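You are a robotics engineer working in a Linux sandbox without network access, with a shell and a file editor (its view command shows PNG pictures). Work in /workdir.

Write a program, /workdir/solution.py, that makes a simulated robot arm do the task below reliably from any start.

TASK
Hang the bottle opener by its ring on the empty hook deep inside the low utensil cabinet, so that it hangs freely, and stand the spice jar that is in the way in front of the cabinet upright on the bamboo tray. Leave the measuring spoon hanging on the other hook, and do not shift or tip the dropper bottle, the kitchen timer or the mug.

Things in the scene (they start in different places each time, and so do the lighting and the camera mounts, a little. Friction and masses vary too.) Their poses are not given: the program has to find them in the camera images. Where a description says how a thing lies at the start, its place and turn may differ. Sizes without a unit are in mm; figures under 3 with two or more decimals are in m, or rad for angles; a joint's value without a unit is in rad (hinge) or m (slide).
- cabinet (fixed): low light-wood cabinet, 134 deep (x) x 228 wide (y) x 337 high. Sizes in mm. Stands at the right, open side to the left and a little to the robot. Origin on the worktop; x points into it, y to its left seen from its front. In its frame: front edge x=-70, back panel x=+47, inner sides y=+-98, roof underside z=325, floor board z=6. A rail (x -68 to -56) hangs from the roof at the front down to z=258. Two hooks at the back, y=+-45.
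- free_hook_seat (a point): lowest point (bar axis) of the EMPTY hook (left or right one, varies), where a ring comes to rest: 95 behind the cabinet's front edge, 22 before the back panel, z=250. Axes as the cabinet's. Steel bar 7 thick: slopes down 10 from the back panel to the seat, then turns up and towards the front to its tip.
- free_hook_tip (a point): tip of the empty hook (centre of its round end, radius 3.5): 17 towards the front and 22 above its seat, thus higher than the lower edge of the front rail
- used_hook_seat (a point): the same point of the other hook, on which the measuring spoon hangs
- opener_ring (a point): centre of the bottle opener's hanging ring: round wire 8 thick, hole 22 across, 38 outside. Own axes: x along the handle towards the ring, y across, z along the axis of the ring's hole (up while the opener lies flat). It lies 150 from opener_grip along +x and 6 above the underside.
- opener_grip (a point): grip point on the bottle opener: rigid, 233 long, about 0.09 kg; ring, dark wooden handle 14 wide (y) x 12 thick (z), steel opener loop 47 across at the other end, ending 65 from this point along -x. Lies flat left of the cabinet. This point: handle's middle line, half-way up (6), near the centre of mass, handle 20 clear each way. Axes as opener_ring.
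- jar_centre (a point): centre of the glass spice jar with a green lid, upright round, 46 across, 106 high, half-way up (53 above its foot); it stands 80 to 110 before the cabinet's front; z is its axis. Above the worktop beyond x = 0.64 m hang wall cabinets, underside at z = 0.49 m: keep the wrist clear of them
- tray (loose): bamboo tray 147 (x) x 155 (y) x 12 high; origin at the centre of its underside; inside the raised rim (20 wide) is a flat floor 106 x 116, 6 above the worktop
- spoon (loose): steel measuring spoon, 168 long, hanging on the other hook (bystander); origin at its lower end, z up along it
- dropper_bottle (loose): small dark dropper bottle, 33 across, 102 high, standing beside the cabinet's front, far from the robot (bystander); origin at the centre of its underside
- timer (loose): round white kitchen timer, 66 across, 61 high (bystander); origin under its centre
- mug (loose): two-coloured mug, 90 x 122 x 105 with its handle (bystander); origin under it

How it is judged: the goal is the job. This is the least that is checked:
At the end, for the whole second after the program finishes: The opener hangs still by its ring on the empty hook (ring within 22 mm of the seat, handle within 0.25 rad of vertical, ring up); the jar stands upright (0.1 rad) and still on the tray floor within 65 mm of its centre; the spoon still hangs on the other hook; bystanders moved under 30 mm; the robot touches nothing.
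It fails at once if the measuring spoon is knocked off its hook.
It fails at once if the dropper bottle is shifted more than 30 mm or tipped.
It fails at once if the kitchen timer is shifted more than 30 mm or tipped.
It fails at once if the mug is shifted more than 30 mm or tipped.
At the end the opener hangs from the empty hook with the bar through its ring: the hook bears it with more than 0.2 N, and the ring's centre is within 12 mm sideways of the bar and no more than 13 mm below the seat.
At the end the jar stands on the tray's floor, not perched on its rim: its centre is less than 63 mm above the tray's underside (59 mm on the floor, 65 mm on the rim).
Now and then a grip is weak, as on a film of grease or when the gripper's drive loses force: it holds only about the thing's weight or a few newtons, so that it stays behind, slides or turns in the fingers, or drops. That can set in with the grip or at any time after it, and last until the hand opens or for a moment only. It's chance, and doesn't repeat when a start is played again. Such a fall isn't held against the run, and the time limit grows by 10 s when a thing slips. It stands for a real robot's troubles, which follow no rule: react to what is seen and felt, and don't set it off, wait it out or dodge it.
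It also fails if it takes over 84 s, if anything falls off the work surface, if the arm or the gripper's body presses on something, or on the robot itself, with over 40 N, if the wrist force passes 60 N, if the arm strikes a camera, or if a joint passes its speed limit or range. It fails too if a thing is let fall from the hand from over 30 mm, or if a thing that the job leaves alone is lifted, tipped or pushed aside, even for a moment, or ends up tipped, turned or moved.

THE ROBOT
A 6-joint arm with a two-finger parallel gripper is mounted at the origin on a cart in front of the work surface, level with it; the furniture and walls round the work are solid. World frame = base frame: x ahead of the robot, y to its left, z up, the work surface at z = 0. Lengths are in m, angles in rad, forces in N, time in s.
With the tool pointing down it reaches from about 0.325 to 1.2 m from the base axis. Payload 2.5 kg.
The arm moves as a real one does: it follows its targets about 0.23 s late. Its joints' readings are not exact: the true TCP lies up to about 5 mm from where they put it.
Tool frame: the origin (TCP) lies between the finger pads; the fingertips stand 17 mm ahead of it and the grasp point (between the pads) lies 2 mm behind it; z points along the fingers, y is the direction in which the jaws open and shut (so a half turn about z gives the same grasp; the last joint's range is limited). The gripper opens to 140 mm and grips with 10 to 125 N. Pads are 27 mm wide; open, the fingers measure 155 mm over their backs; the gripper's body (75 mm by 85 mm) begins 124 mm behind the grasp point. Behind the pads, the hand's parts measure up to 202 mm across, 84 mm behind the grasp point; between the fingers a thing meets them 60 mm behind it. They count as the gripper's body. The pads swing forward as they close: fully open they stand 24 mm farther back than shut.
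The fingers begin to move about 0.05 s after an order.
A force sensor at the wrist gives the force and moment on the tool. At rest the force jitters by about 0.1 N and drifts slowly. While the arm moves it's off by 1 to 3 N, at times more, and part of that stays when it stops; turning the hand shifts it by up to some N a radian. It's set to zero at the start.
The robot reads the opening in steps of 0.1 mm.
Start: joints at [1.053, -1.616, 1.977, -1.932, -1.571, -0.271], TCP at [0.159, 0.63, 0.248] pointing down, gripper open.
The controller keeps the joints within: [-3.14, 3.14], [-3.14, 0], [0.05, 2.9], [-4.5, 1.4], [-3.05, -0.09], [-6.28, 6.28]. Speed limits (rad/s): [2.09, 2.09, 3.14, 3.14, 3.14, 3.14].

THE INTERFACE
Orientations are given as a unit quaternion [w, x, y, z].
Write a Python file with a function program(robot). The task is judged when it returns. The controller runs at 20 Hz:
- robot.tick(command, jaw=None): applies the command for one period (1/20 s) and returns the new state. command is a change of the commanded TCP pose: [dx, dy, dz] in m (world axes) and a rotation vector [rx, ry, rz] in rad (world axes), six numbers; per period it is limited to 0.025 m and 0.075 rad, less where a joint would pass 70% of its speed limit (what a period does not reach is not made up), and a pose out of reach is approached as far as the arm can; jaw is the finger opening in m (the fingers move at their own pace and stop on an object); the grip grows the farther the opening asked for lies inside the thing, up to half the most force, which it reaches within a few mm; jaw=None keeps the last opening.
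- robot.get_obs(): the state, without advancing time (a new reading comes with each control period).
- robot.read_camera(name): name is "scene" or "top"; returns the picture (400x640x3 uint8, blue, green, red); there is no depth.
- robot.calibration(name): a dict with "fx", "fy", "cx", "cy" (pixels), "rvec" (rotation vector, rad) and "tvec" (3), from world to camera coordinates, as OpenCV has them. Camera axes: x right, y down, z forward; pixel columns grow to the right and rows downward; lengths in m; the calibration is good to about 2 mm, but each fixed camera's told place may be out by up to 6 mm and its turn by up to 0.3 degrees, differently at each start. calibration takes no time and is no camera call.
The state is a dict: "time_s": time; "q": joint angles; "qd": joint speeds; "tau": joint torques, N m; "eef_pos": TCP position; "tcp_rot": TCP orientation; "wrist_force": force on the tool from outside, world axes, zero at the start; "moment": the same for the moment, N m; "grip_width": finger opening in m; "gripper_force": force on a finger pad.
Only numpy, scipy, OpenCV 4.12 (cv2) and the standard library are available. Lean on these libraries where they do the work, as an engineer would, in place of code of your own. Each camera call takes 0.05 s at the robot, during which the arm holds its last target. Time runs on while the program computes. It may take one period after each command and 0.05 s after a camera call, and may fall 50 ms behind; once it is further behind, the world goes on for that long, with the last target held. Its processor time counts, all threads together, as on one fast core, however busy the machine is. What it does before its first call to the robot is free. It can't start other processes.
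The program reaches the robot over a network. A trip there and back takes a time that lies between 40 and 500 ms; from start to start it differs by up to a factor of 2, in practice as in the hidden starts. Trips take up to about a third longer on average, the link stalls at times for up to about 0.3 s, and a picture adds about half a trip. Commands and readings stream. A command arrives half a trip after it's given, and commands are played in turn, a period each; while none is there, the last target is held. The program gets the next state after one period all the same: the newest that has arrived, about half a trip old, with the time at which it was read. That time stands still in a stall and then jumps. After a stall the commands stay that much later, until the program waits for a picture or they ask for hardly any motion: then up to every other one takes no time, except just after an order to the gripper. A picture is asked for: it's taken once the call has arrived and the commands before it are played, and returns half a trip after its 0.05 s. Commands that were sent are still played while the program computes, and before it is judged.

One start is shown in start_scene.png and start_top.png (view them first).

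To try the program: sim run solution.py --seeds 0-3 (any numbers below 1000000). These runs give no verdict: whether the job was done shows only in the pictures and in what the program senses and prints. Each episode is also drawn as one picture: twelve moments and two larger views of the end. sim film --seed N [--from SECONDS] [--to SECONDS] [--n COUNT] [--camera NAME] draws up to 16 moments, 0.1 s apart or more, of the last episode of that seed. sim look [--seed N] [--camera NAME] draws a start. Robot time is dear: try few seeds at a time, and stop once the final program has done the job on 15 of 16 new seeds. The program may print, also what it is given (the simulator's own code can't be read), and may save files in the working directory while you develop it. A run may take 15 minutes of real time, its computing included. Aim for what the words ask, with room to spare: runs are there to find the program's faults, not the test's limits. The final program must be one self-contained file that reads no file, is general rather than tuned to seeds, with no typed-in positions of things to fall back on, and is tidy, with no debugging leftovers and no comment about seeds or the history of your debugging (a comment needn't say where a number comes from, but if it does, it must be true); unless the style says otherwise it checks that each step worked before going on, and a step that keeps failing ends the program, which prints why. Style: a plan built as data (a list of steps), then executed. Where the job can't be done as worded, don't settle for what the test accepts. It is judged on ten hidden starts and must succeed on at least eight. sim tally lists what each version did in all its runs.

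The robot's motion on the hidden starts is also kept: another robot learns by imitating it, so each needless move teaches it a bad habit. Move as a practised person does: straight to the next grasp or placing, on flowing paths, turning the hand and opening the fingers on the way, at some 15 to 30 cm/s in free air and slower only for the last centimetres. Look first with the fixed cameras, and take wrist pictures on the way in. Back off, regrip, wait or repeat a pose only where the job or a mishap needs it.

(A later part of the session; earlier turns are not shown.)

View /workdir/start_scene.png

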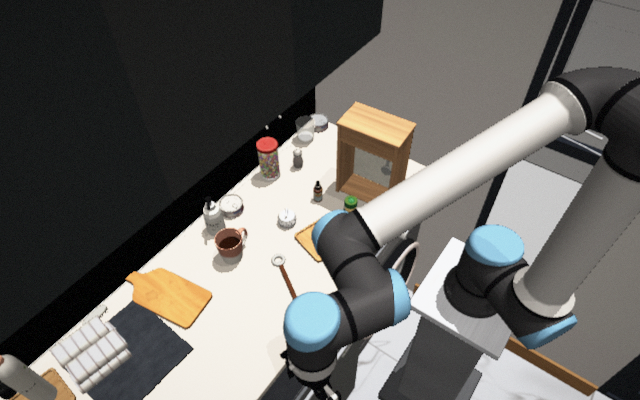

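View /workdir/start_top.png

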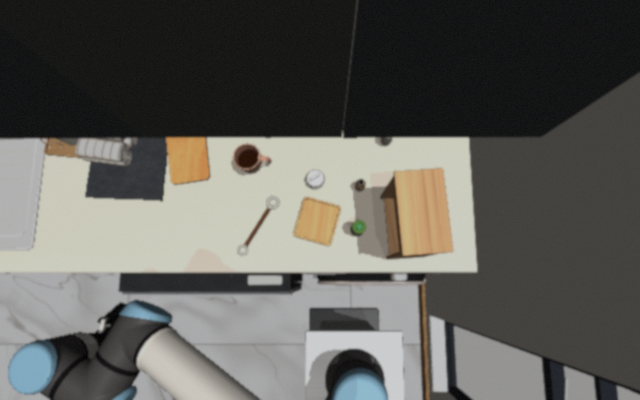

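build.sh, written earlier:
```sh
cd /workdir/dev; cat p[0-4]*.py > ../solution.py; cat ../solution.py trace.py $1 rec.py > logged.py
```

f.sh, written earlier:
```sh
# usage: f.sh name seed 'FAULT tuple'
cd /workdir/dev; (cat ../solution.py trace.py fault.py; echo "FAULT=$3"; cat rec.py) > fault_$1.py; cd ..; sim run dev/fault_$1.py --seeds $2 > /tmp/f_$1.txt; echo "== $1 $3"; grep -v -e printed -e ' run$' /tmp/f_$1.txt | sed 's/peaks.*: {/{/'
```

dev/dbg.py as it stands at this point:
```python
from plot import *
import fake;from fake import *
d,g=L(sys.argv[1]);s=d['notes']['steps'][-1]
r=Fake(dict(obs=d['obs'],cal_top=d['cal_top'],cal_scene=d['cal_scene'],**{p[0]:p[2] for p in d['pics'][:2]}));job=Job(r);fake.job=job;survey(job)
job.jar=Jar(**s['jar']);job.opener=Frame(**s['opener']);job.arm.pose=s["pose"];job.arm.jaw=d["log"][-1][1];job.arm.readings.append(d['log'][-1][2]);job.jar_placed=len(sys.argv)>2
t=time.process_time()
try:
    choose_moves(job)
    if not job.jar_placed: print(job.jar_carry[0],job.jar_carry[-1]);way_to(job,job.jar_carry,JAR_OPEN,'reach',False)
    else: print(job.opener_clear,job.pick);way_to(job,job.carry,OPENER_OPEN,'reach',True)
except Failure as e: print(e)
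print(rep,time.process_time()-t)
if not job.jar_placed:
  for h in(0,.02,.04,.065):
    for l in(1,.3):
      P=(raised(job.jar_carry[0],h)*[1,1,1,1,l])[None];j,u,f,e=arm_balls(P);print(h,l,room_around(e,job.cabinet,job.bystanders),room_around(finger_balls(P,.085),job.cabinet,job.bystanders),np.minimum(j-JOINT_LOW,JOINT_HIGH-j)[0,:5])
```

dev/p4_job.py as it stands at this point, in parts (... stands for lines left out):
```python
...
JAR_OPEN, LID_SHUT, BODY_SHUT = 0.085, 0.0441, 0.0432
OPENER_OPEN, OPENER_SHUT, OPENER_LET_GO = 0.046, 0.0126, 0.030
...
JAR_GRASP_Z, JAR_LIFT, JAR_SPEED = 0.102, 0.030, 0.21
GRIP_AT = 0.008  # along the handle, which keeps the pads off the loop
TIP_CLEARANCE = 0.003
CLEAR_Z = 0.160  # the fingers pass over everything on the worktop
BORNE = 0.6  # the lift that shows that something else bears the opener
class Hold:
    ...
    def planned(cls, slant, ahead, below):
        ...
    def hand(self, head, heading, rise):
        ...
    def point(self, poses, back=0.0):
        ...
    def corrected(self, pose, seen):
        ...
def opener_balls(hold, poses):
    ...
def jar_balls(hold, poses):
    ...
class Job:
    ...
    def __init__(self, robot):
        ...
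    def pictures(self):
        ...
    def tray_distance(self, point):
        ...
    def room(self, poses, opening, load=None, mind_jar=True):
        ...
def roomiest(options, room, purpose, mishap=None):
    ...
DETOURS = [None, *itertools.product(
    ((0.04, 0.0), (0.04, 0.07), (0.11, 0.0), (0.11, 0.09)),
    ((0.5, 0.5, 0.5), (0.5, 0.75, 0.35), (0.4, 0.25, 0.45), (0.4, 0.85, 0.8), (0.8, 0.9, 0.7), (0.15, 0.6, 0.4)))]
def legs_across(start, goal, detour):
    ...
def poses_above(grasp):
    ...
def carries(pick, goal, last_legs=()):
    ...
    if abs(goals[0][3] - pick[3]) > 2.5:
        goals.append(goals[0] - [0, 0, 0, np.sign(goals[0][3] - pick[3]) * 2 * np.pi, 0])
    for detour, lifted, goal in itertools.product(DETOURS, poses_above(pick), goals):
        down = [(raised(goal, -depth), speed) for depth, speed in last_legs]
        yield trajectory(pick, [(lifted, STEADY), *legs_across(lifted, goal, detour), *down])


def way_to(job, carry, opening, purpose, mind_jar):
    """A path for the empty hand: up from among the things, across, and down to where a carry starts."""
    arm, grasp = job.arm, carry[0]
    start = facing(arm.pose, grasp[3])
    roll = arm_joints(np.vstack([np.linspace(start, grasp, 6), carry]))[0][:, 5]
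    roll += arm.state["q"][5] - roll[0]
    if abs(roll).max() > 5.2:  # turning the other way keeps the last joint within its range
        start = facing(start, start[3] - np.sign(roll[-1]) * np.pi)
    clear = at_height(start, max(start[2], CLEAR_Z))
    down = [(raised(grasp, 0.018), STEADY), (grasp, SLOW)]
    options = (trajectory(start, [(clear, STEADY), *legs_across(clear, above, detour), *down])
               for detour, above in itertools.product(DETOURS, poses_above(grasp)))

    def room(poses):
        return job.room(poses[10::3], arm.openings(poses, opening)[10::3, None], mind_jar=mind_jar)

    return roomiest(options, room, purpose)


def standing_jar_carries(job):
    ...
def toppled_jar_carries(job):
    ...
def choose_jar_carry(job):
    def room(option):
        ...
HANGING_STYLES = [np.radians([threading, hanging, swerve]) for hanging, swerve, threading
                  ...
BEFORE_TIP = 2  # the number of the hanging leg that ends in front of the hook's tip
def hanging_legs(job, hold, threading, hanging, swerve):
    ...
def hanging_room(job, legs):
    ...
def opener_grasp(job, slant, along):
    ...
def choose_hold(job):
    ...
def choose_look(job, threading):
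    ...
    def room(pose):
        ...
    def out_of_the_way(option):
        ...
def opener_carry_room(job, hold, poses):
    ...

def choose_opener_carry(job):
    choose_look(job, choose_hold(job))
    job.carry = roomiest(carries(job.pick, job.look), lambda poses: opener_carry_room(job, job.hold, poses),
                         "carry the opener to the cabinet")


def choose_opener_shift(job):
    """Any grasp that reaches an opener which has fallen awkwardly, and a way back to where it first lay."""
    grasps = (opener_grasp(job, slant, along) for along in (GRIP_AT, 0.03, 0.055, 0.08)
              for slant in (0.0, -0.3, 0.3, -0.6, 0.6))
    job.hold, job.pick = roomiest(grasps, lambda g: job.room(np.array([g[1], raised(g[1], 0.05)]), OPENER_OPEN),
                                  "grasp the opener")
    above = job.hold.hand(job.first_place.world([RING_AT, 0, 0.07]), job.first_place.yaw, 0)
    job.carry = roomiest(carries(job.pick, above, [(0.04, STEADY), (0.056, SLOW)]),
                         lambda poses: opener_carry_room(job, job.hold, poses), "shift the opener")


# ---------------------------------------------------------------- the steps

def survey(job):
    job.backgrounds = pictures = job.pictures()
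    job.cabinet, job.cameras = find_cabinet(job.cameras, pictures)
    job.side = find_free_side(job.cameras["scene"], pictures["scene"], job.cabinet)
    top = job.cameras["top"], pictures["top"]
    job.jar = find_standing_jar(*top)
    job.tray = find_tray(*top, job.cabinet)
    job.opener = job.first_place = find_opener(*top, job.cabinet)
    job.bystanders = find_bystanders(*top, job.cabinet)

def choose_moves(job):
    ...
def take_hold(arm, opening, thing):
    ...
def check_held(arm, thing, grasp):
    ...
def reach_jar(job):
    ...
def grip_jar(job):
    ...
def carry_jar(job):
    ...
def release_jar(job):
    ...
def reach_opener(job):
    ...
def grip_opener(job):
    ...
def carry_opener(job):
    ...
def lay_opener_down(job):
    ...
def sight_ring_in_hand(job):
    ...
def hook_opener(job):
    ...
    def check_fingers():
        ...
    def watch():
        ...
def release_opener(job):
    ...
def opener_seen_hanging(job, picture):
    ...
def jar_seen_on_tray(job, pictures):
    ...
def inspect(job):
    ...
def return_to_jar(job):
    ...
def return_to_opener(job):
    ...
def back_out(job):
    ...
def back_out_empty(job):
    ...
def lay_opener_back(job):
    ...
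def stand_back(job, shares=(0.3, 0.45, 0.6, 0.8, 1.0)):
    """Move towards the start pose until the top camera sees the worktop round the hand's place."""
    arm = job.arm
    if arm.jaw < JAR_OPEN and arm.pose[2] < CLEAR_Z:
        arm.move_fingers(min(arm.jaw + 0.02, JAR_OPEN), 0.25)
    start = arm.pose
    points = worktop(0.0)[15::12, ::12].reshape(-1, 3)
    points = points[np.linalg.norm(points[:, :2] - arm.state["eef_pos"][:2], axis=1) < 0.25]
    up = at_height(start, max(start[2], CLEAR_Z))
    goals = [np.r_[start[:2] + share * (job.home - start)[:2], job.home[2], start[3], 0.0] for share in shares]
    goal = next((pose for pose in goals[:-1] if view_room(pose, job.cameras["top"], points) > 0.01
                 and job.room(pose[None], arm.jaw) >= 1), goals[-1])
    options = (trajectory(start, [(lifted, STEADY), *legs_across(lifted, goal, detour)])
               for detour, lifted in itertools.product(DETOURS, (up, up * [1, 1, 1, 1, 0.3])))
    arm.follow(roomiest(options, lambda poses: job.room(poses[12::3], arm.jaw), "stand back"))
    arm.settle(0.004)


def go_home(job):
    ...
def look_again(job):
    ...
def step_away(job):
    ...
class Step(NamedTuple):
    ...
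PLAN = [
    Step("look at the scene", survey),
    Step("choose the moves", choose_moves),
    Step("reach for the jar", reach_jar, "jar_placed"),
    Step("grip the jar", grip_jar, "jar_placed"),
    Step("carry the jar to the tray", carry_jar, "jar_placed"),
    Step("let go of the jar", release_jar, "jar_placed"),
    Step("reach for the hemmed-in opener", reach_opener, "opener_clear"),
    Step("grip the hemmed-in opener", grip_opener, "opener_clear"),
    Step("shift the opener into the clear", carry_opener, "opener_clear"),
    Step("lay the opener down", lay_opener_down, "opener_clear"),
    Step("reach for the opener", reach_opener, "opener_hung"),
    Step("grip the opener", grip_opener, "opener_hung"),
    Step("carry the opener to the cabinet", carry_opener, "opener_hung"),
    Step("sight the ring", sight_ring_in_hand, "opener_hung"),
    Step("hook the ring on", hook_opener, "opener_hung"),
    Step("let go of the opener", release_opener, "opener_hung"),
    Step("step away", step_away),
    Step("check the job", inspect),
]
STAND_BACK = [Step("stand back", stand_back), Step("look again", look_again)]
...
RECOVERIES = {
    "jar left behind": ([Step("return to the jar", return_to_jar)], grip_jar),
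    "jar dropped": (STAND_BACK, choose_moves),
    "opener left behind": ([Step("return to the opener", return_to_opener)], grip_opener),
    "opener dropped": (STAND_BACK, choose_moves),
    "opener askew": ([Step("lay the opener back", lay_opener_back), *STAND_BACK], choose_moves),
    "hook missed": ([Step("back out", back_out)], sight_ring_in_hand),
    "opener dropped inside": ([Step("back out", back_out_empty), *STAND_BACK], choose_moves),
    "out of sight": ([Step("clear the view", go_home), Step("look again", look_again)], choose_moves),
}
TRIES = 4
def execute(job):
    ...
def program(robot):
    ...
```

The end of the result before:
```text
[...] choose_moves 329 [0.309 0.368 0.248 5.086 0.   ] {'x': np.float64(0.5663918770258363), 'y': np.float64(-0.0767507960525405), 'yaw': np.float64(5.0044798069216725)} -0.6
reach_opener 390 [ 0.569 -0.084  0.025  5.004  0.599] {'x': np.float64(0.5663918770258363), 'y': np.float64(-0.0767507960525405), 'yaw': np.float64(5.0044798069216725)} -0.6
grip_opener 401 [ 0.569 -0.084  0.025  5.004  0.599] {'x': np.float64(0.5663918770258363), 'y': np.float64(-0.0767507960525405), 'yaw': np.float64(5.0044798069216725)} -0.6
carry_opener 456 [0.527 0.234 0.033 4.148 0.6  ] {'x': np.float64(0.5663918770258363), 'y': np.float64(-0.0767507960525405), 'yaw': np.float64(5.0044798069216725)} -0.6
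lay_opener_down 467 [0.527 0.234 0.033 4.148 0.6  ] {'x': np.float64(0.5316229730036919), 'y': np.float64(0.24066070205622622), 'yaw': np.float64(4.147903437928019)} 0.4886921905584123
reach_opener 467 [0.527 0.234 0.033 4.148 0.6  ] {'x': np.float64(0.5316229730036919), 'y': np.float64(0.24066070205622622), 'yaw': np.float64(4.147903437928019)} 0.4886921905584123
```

```bash
cd /workdir/dev; cat > dbg2.py <<'E'
exec(open('dbg.py').read().split('t=time.process_time()')[0])
print(job.bystanders,vars(job.jar))
def parts(P,op):
    j,u,f,e=arm_balls(P);jar=[(job.jar.x,job.jar.y,.025,.112)]
    print(P[0].round(3),'fore %.3f'%room_around(f,job.cabinet,job.bystanders+jar),'end none %.3f by %.3f jar %.3f'%tuple(room_around(e,job.cabinet,x) for x in([],job.bystanders,jar)),'fing',[round(room_around(finger_balls(P,op),job.cabinet,[x]),3) for x in job.bystanders+jar],'self %.3f'%u.gap_to(e),np.minimum(j-JOINT_LOW,JOINT_HIGH-j)[0,:5].min())
p=s['pose']
for h in(0,.03,.06,.09,.127):
    for l in(1,.5,0): parts((raised(p,h)*[1,1,1,1,l])[None],.046)
E
python3 dbg2.py logs/9880148013.pkl 1
```

```text
[(np.float64(0.6760000000000004), np.float64(-0.08799999999999963), 0.02, 0.102), (np.float64(0.7600000000000005), np.float64(0.2680000000000007), 0.049, 0.105), (np.float64(0.7680000000000005), np.float64(0.20000000000000062), 0.02, 0.105), (np.float64(0.6360000000000003), np.float64(0.13600000000000056), 0.036, 0.061)] {'x': np.float64(0.49200000000000016), 'y': np.float64(0.44800000000000084), 'lid_yaw': None}
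[0.527 0.234 0.033 4.148 0.6  ] fore 0.087 end none 0.078 by 0.078 jar 0.078 fing [np.float64(0.301), np.float64(0.092), np.float64(0.141), np.float64(0.065), np.float64(0.09)] self 0.384 0.9141835721034619
[0.527 0.234 0.033 4.148 0.3  ] fore 0.130 end none 0.065 by 0.065 jar 0.065 fing [np.float64(0.291), np.float64(0.116), np.float64(0.152), np.float64(0.06), np.float64(0.121)] self 0.337 0.7450304786552779
[0.527 0.234 0.033 4.148 0.   ] fore 0.200 end none 0.091 by 0.091 jar 0.091 fing [np.float64(0.279), np.float64(0.136), np.float64(0.164), np.float64(0.056), np.float64(0.147)] self 0.277 0.575594133213535
[0.527 0.234 0.063 4.148 0.6  ] fore 0.065 end none 0.052 by 0.052 jar 0.052 fing [np.float64(0.295), np.float64(0.103), np.float64(0.147), np.float64(0.073), np.float64(0.103)] self 0.388 0.9333805185324819
[0.527 0.234 0.063 4.148 0.3  ] fore 0.114 end none 0.039 by 0.039 jar 0.039 fing [np.float64(0.28), np.float64(0.123), np.float64(0.157), np.float64(0.073), np.float64(0.129)] self 0.345 0.7674748150631818
[0.527 0.234 0.063 4.148 0.   ] fore 0.188 end none 0.075 by 0.075 jar 0.075 fing [np.float64(0.278), np.float64(0.137), np.float64(0.166), np.float64(0.073), np.float64(0.148)] self 0.287 0.5999250625784147
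[0.527 0.234 0.093 4.148 0.6  ] fore 0.043 end none 0.029 by 0.029 jar 0.029 fing [np.float64(0.265), np.float64(0.115), np.float64(0.155), np.float64(0.079), np.float64(0.117)] self 0.393 0.95518707811278
[0.527 0.234 0.093 4.148 0.3  ] fore 0.102 end none 0.018 by 0.018 jar 0.018 fing [np.float64(0.25), np.float64(0.13), np.float64(0.163), np.float64(0.079), np.float64(0.137)] self 0.352 0.7925994386331423
[0.527 0.234 0.093 4.148 0.   ] fore 0.179 end none 0.065 by 0.065 jar 0.065 fing [np.float64(0.249), np.float64(0.144), np.float64(0.171), np.float64(0.079), np.float64(0.152)] self 0.297 0.6271089778093479
[0.527 0.234 0.123 4.148 0.6  ] fore 0.027 end none 0.010 by 0.010 jar 0.010 fing [np.float64(0.236), np.float64(0.128), np.float64(0.164), np.float64(0.093), np.float64(0.131)] self 0.398 0.9795454811464359
[0.527 0.234 0.123 4.148 0.3  ] fore 0.096 end none 0.005 by 0.005 jar 0.005 fing [np.float64(0.221), np.float64(0.142), np.float64(0.173), np.float64(0.093), np.float64(0.147)] self 0.359 0.8202993815233097
[0.527 0.234 0.123 4.148 0.   ] fore 0.173 end none 0.063 by 0.063 jar 0.063 fing [np.float64(0.221), np.float64(0.156), np.float64(0.181), np.float64(0.093), np.float64(0.162)] self 0.307 0.6569705282299436
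[0.527 0.234 0.16  4.148 0.6  ] fore 0.021 end none -0.027 by -0.027 jar -0.027 fing [np.float64(0.199), np.float64(0.149), np.float64(0.181), np.float64(0.118), np.float64(0.15)] self 0.405 1.013020586832954
[0.527 0.234 0.16  4.148 0.3  ] fore 0.096 end none 0.004 by 0.004 jar 0.004 fing [np.float64(0.185), np.float64(0.163), np.float64(0.185), np.float64(0.118), np.float64(0.166)] self 0.370 0.8578627102482392
[0.527 0.234 0.16  4.148 0.   ] fore 0.172 end none 0.063 by 0.063 jar 0.063 fing [np.float64(0.186), np.float64(0.164), np.float64(0.186), np.float64(0.118), np.float64(0.17)] self 0.321 0.6972458773882906
```

```bash
cd /workdir/dev; python3 - <<'E'
s=open('p4_job.py').read()
def rp(old,new):
    global s
    assert s.count(old)==1,old
    s=s.replace(old,new)
rp('''def way_to(job, carry, opening, purpose, mind_jar):
''','''def pose_clear(job, start, mind_jar):
    """Where to lift the empty hand to: straight up or, under the wall cabinets, righted or less far."""
    up = at_height(start, max(start[2], CLEAR_Z))
    return roomiest((up, up * [1, 1, 1, 1, 0], raised(start, 0.05)),
                    lambda pose: job.room(np.linspace(start, pose, 6)[3:], job.arm.jaw, mind_jar=mind_jar),
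                    "lift the hand")


def way_to(job, carry, opening, purpose, mind_jar):
''')
rp('''    clear = at_height(start, max(start[2], CLEAR_Z))
''','''    clear = pose_clear(job, start, mind_jar)
''')
rp('''    up = at_height(start, max(start[2], CLEAR_Z))
    goals =''','''    clear = pose_clear(job, start, job.jar_placed)
    goals =''')
rp('''    options = (trajectory(start, [(lifted, STEADY), *legs_across(lifted, goal, detour)])
               for detour, lifted in itertools.product(DETOURS, (up, up * [1, 1, 1, 1, 0.3])))
    arm.follow(roomiest(options, lambda poses: job.room(poses[12::3], arm.jaw), "stand back"))
''','''    options = (trajectory(start, [(clear, STEADY), *legs_across(clear, goal, detour)]) for detour in DETOURS)
    arm.follow(roomiest(options, lambda poses: job.room(poses[12::3], arm.jaw, mind_jar=job.jar_placed),
                        "stand back"))
''')
old=s[s.index('def choose_opener_shift'):s.index('# ---------------------------------------------------------------- the steps')]
new='''def choose_opener_shift(job):
    """Any grasp that reaches an opener which has fallen awkwardly, and a way back to where it first lay."""
    def above_place(hold):
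        return hold.hand(job.first_place.world([RING_AT, 0, 0.07]), job.first_place.yaw, 0)

    def room(grasp):
        hold, pick = grasp
        above = above_place(hold)
        return job.room(np.array([pick, raised(pick, 0.05), above, raised(above, -0.056)]), OPENER_OPEN)

    grasps = (opener_grasp(job, slant, along) for along in (GRIP_AT, 0.03, 0.055, 0.08)
              for slant in (0.0, -0.3, 0.3, -0.6, 0.6))
    job.hold, job.pick = roomiest(grasps, room, "grasp the opener")
    job.carry = roomiest(carries(job.pick, above_place(job.hold), [(0.04, STEADY), (0.056, SLOW)]),
                         lambda poses: opener_carry_room(job, job.hold, poses), "shift the opener")


'''
rp(old,new)
open('p4_job.py','w').write(s)
E
sh build.sh; python3 dbg.py logs/9880148013.pkl 1;  for k in 0 1 2 3; do OMP_NUM_THREADS=1 python3 fake.py $k & done; wait; sh f.sh h 112 "('jaw','carry_opener',40,.0141,3)"; sh f.sh i 113 "('jaw','hook_opener',6,.017,999)"; sh f.sh j 114 "('jaw','hook_opener',42,.017,999)"
```

```text
True [ 0.5273  0.2339  0.0243  4.1479 -0.4887]
['grasp the opener and hang it#1:1.2', 'show the ring to the cameras#19:1.4', 'carry the opener to the cabinet#1:2.2', 'lift the hand#3:1.4', 'reach#3:1.0'] 0.1250898949999999
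T 17.650000000000116 21.150000000000166
7 1 sl12 q6 2.1 qd0.42 w0.065 ['show the ring to the cameras#48:0.5'] cpu 0.60
7 -1 sl12 q6 2.1 qd0.43 w0.065 ['show the ring to the cameras#48:0.7'] cpu 0.27
139 1 sl12 q6 2.3 qd0.54 w0.065 ['grasp the opener and hang it#64:0.7', 'reach the opener#100:0.8'] cpu 0.37
139 -1 sl12 q6 2.3 qd0.56 w0.065 ['grasp the opener and hang it#64:0.7', 'reach the opener#100:0.8'] cpu 0.37
143 1 sl28 q6 2.2 qd0.41 w0.065 [] cpu 0.95
T 18.250000000000124 21.900000000000176
125 1 sl28 q6 5.8 qd0.55 w0.065 [] cpu 0.23
T 17.400000000000112 21.40000000000017
128 1 sl28 q6 2.6 qd0.54 w0.065 [] cpu 1.07
T 17.800000000000118 20.70000000000016
== h ('jaw','carry_opener',40,.0141,3)
seed 112: ran (38.9 s, 0.32 s of it while the program computed)
  {'wrist_N': 11.11, 'joint_speed': 0.49}
    14.0 s, carry the opener to the cabinet: the opener slipped from the fingers
    37.3 s: the jar is on the tray and the opener on its hook.
    LOG /workdir/dev/logs/133812595.pkl
seed 112 drawn, picture: /workdir/pics/film_44_112.png
== i ('jaw','hook_opener',6,.017,999)
seed 113: ran (41.42 s, 0.5 s of it while the program computed)
  {'wrist_N': 22.44, 'joint_speed': 0.41}
    14.9 s, hook the ring on: the opener slipped from the fingers at the cabinet
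    39.8 s: the jar is on the tray and the opener on its hook.
    LOG /workdir/dev/logs/282821894.pkl
seed 113 drawn, picture: /workdir/pics/film_45_113.png
== j ('jaw','hook_opener',42,.017,999)
seed 114: ran (40.71 s, 0.41 s of it while the program computed)
  {'wrist_N': 16.02, 'joint_speed': 0.54}
    18.3 s, hook the ring on: the opener slipped from the fingers at the cabinet
    39.0 s: the jar is on the tray and the opener on its hook.
    LOG /workdir/dev/logs/432325719.pkl
seed 114 drawn, picture: /workdir/pics/film_46_114.png
```

View /workdir/pics/film_46_114.png

View /workdir/pics/film_45_113.png

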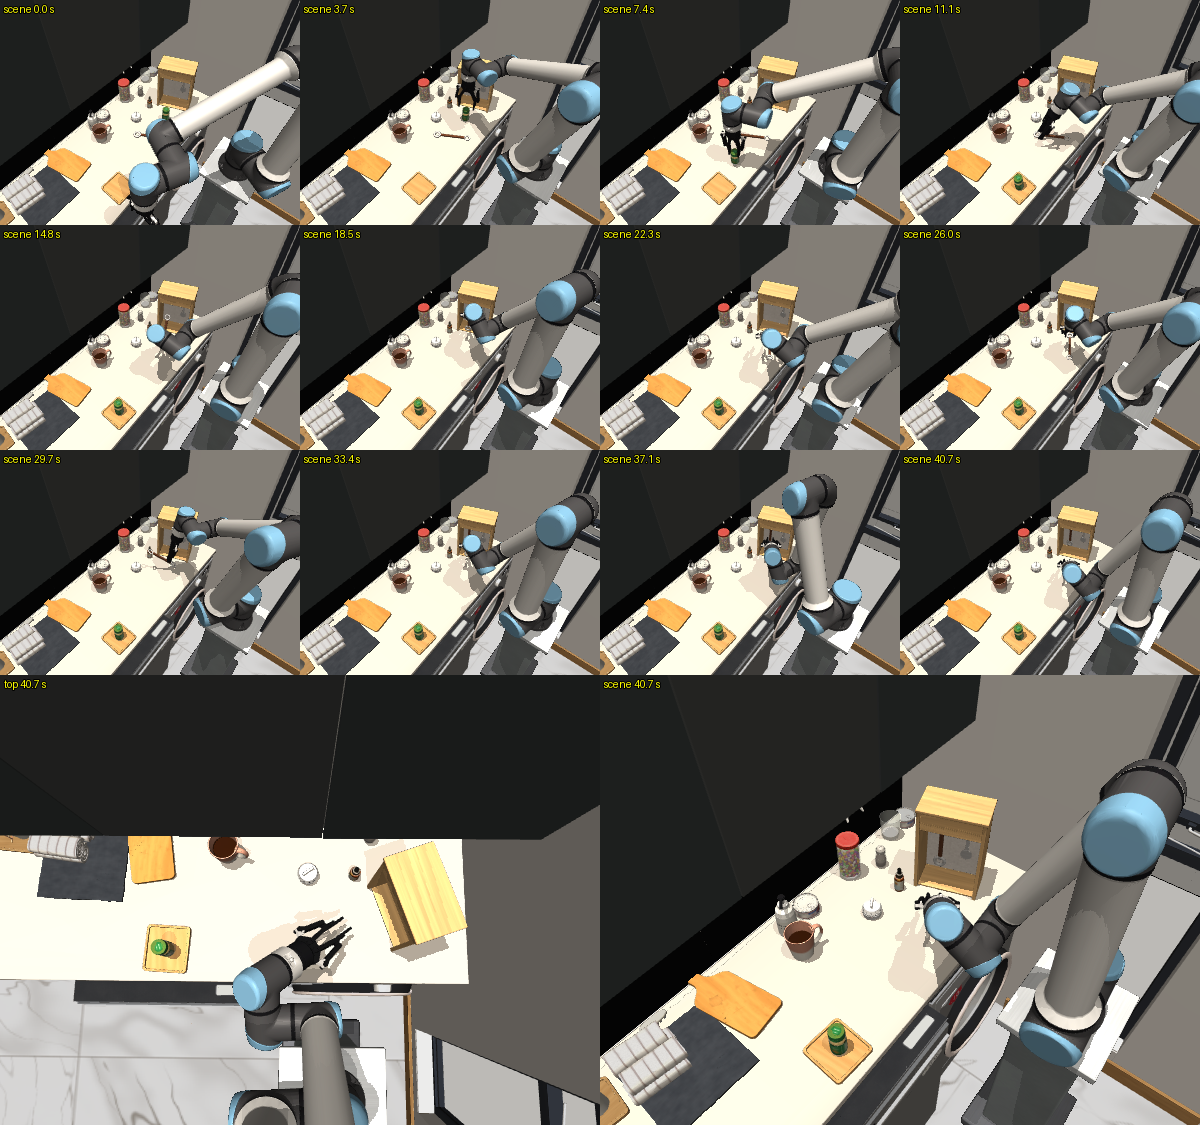

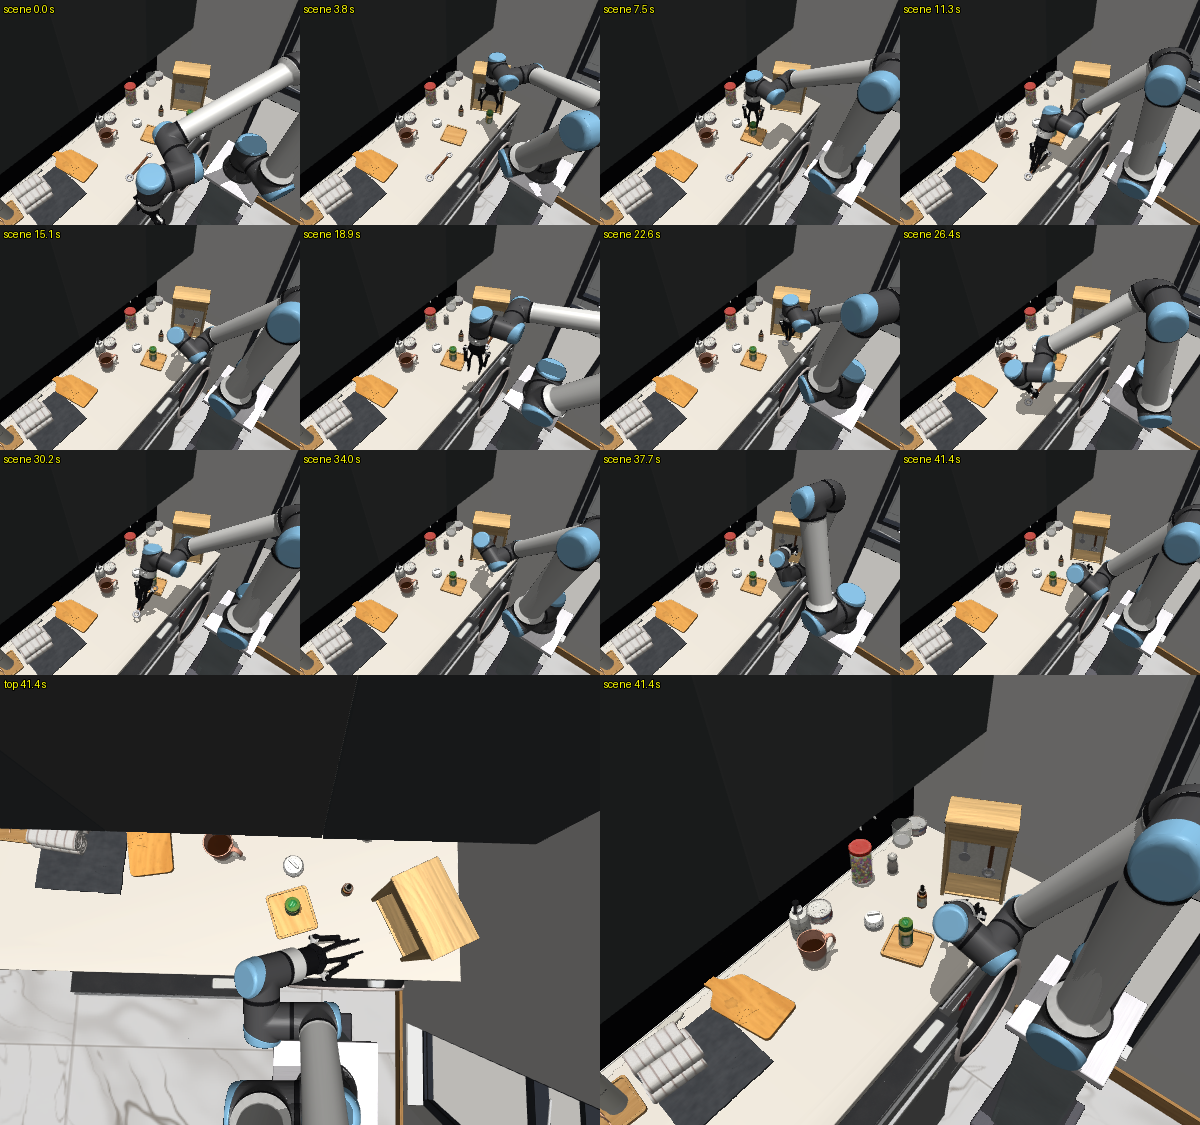

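```bash
cd /workdir; python3 - <<'E'
import ast,re,collections
src=open('solution.py').read();t=ast.parse(src)
words=collections.Counter(re.findall(r'[A-Za-z_]\w*',src))
names=set()
for n in ast.walk(t):
    if isinstance(n,(ast.FunctionDef,ast.ClassDef)): names.add(n.name)
    if isinstance(n,ast.Name) and isinstance(n.ctx,ast.Store): names.add(n.id)
    if isinstance(n,ast.Attribute) and isinstance(n.ctx,ast.Store): names.add(n.attr)
    if isinstance(n,ast.arg): names.add(n.arg)
    if isinstance(n,ast.alias): names.add(n.asname or n.name)
print('once:',[n for n in names if words[n]<2])
for f in ast.walk(t):
    if isinstance(f,ast.FunctionDef):
        st={n.id for n in ast.walk(f) if isinstance(n,ast.Name) and isinstance(n.ctx,ast.Store)}|{a.arg for a in f.args.args}
        ld={n.id for n in ast.walk(f) if isinstance(n,ast.Name) and isinstance(n.ctx,ast.Load)}
        if st-ld-{'_','self'}: print(f.name,st-ld)
print('max line',max(map(len,src.splitlines())),[i+1 for i,l in enumerate(src.splitlines()) if len(l)>120])
print(re.findall(r'.*(?:seed|debug|open\(|TODO).*',src))
E
grep -n '#' solution.py | grep -v -- '-----'; sim tally | tail -30
```

```text
once: ['program']
max line 117 []
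[]
23:# Cabinet, in its own frame.
26:ROOF_EDGE_Z = 0.3335  # the height at which the roof's outline shows
29:HOOK_TIP, HOOK_SEAT = np.array([0.008, 0.272]), np.array([0.025, 0.250])  # (x, z)
30:SPOON_BOWL = (0.024, 0.115)  # (x, z)
32:WALL_CABINETS = np.array([(0.64, -2.0, 0.49), (2.0, 2.0, 2.0)])  # opposite corners, in the world
34:# Opener, along its handle from the grip point.
37:HANDLE = (-0.016, 0.129)  # the part that shows brown
279:    step[np.maximum(inside, outside)[..., 1] > 0.5] = 0  # behind a wooden side wall
657:MOMENT_ARM = 0.365  # from the point the moment is told about to the fingertips
791:# The grips are light, so that a thing that meets something gives way in the fingers.
794:# The jar is carried low by its lid: if it slips, the fingers feel it go and it has little way to fall.
796:GRIP_AT = 0.008  # along the handle, which keeps the pads off the loop
798:CLEAR_Z = 0.160  # the fingers pass over everything on the worktop
799:BORNE = 0.6  # the lift that shows that something else bears the opener
909:# A via point: its rise above both ends, how far it is drawn towards the robot, and the shares
910:# of the travel, the turn and the lean done by then. None is the direct way.
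957:    if abs(roll).max() > 5.2:  # turning the other way keeps the last joint within its range
1008:BEFORE_TIP = 2  # the number of the hanging leg that ends in front of the hook's tip
1361:    unless: str = None  # the Job's flag that makes this step unnecessary
1387:# For each mishap: the steps that deal with it, and the earlier step that the plan goes back to.
versions 1-11: 34 runs
version 12, dev/fault_e.py: 1 runs, on seeds 6; peak wrist force 19 N, highest fall 1 mm, largest shift of a thing to be left alone 0 mm
version 13, dev/fault_f.py: 1 runs, on seeds 8; peak wrist force 16 N, highest fall 0 mm, largest shift of a thing to be left alone 0 mm
version 14, dev/fault_b.py: 1 runs, on seeds 146; peak wrist force 28 N, highest fall 20 mm, largest shift of a thing to be left alone 0 mm
version 15, dev/fault_c.py: 1 runs, on seeds 7; peak wrist force 5 N, highest fall 2 mm, largest shift of a thing to be left alone 0 mm
version 16, dev/fault_d.py: 1 runs, on seeds 3; peak wrist force 14 N, highest fall 82 mm, largest shift of a thing to be left alone 0 mm
version 17, dev/fault_c.py: 1 runs, on seeds 7; peak wrist force 26 N, highest fall 2 mm, largest shift of a thing to be left alone 0 mm
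version 18, dev/fault_g.py: 1 runs, on seeds 110; peak wrist force 23 N, highest fall 0 mm, largest shift of a thing to be left alone 0 mm
version 19, dev/fault_h.py: 1 runs, on seeds 112; peak wrist force 8 N, highest fall 52 mm, largest shift of a thing to be left alone 0 mm
version 20, dev/fault_i.py: 1 runs, on seeds 113; peak wrist force 18 N, highest fall 0 mm, largest shift of a thing to be left alone 0 mm
version 21, dev/fault_h.py: 1 runs, on seeds 112; peak wrist force 11 N, highest fall 52 mm, largest shift of a thing to be left alone 0 mm
version 22, dev/fault_i.py: 1 runs, on seeds 113; peak wrist force 22 N, highest fall 63 mm, largest shift of a thing to be left alone 0 mm
version 23, dev/fault_j.py: 1 runs, on seeds 114; peak wrist force 16 N, highest fall 62 mm, largest shift of a thing to be left alone 0 mm
The program as it stands hasn't run.
```

```bash
cd /workdir; sim run solution.py --seeds 200-203
```

```text
seed 200: ran (25.76 s, 0.17 s of it while the program computed)
  peaks (forces smoothed over 0.04 s; joint_speed as a share of its limit): {'wrist_N': 13.72, 'joint_speed': 0.49}
  printed:
    24.0 s: the jar is on the tray and the opener on its hook.
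seed 201: ran (22.89 s, 0.24 s of it while the program computed)
  peaks (forces smoothed over 0.04 s; joint_speed as a share of its limit): {'wrist_N': 18.58, 'joint_speed': 0.51}
  printed:
    21.2 s: the jar is on the tray and the opener on its hook.
seed 202: ran (23.79 s, 0.28 s of it while the program computed)
  peaks (forces smoothed over 0.04 s; joint_speed as a share of its limit): {'wrist_N': 8.54, 'joint_speed': 0.47}
  printed:
    22.2 s: the jar is on the tray and the opener on its hook.
seed 203: ran (24.32 s, 0.29 s of it while the program computed)
  peaks (forces smoothed over 0.04 s; joint_speed as a share of its limit): {'wrist_N': 22.3, 'joint_speed': 0.55}
  printed:
    22.7 s: the jar is on the tray and the opener on its hook.
seed 200 drawn, picture: /workdir/pics/film_50_200.png
seed 201 drawn, picture: /workdir/pics/film_50_201.png
seed 202 drawn, picture: /workdir/pics/film_50_202.png
seed 203 drawn, picture: /workdir/pics/film_50_203.png
4 run
```

View /workdir/pics/film_50_200.png

```bash
cd /workdir; cat > dev/ends.py <<'E'
import sys,glob,cv2,numpy as np
rows=[]
for s in sys.argv[1:]:
    f=max(glob.glob(f'/workdir/pics/film_*_{s}.png'),key=lambda p:int(p.split('_')[-2]));im=cv2.imread(f)[675:]
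    top=cv2.resize(im[140:340,120:520],None,fx=1.75,fy=1.75,interpolation=cv2.INTER_CUBIC);sc=cv2.resize(im[85:260,860:1060],None,fx=2,fy=2,interpolation=cv2.INTER_CUBIC);w=cv2.resize(im[90:440,740:1090],(350,350))
    r=np.hstack([top,w,sc]);cv2.putText(r,s,(5,25),0,.9,(0,0,255),2);rows.append(r)
cv2.imwrite('/tmp/e.png',np.vstack(rows))
E
python3 dev/ends.py 200 201 202 203
```

View /tmp/e.png

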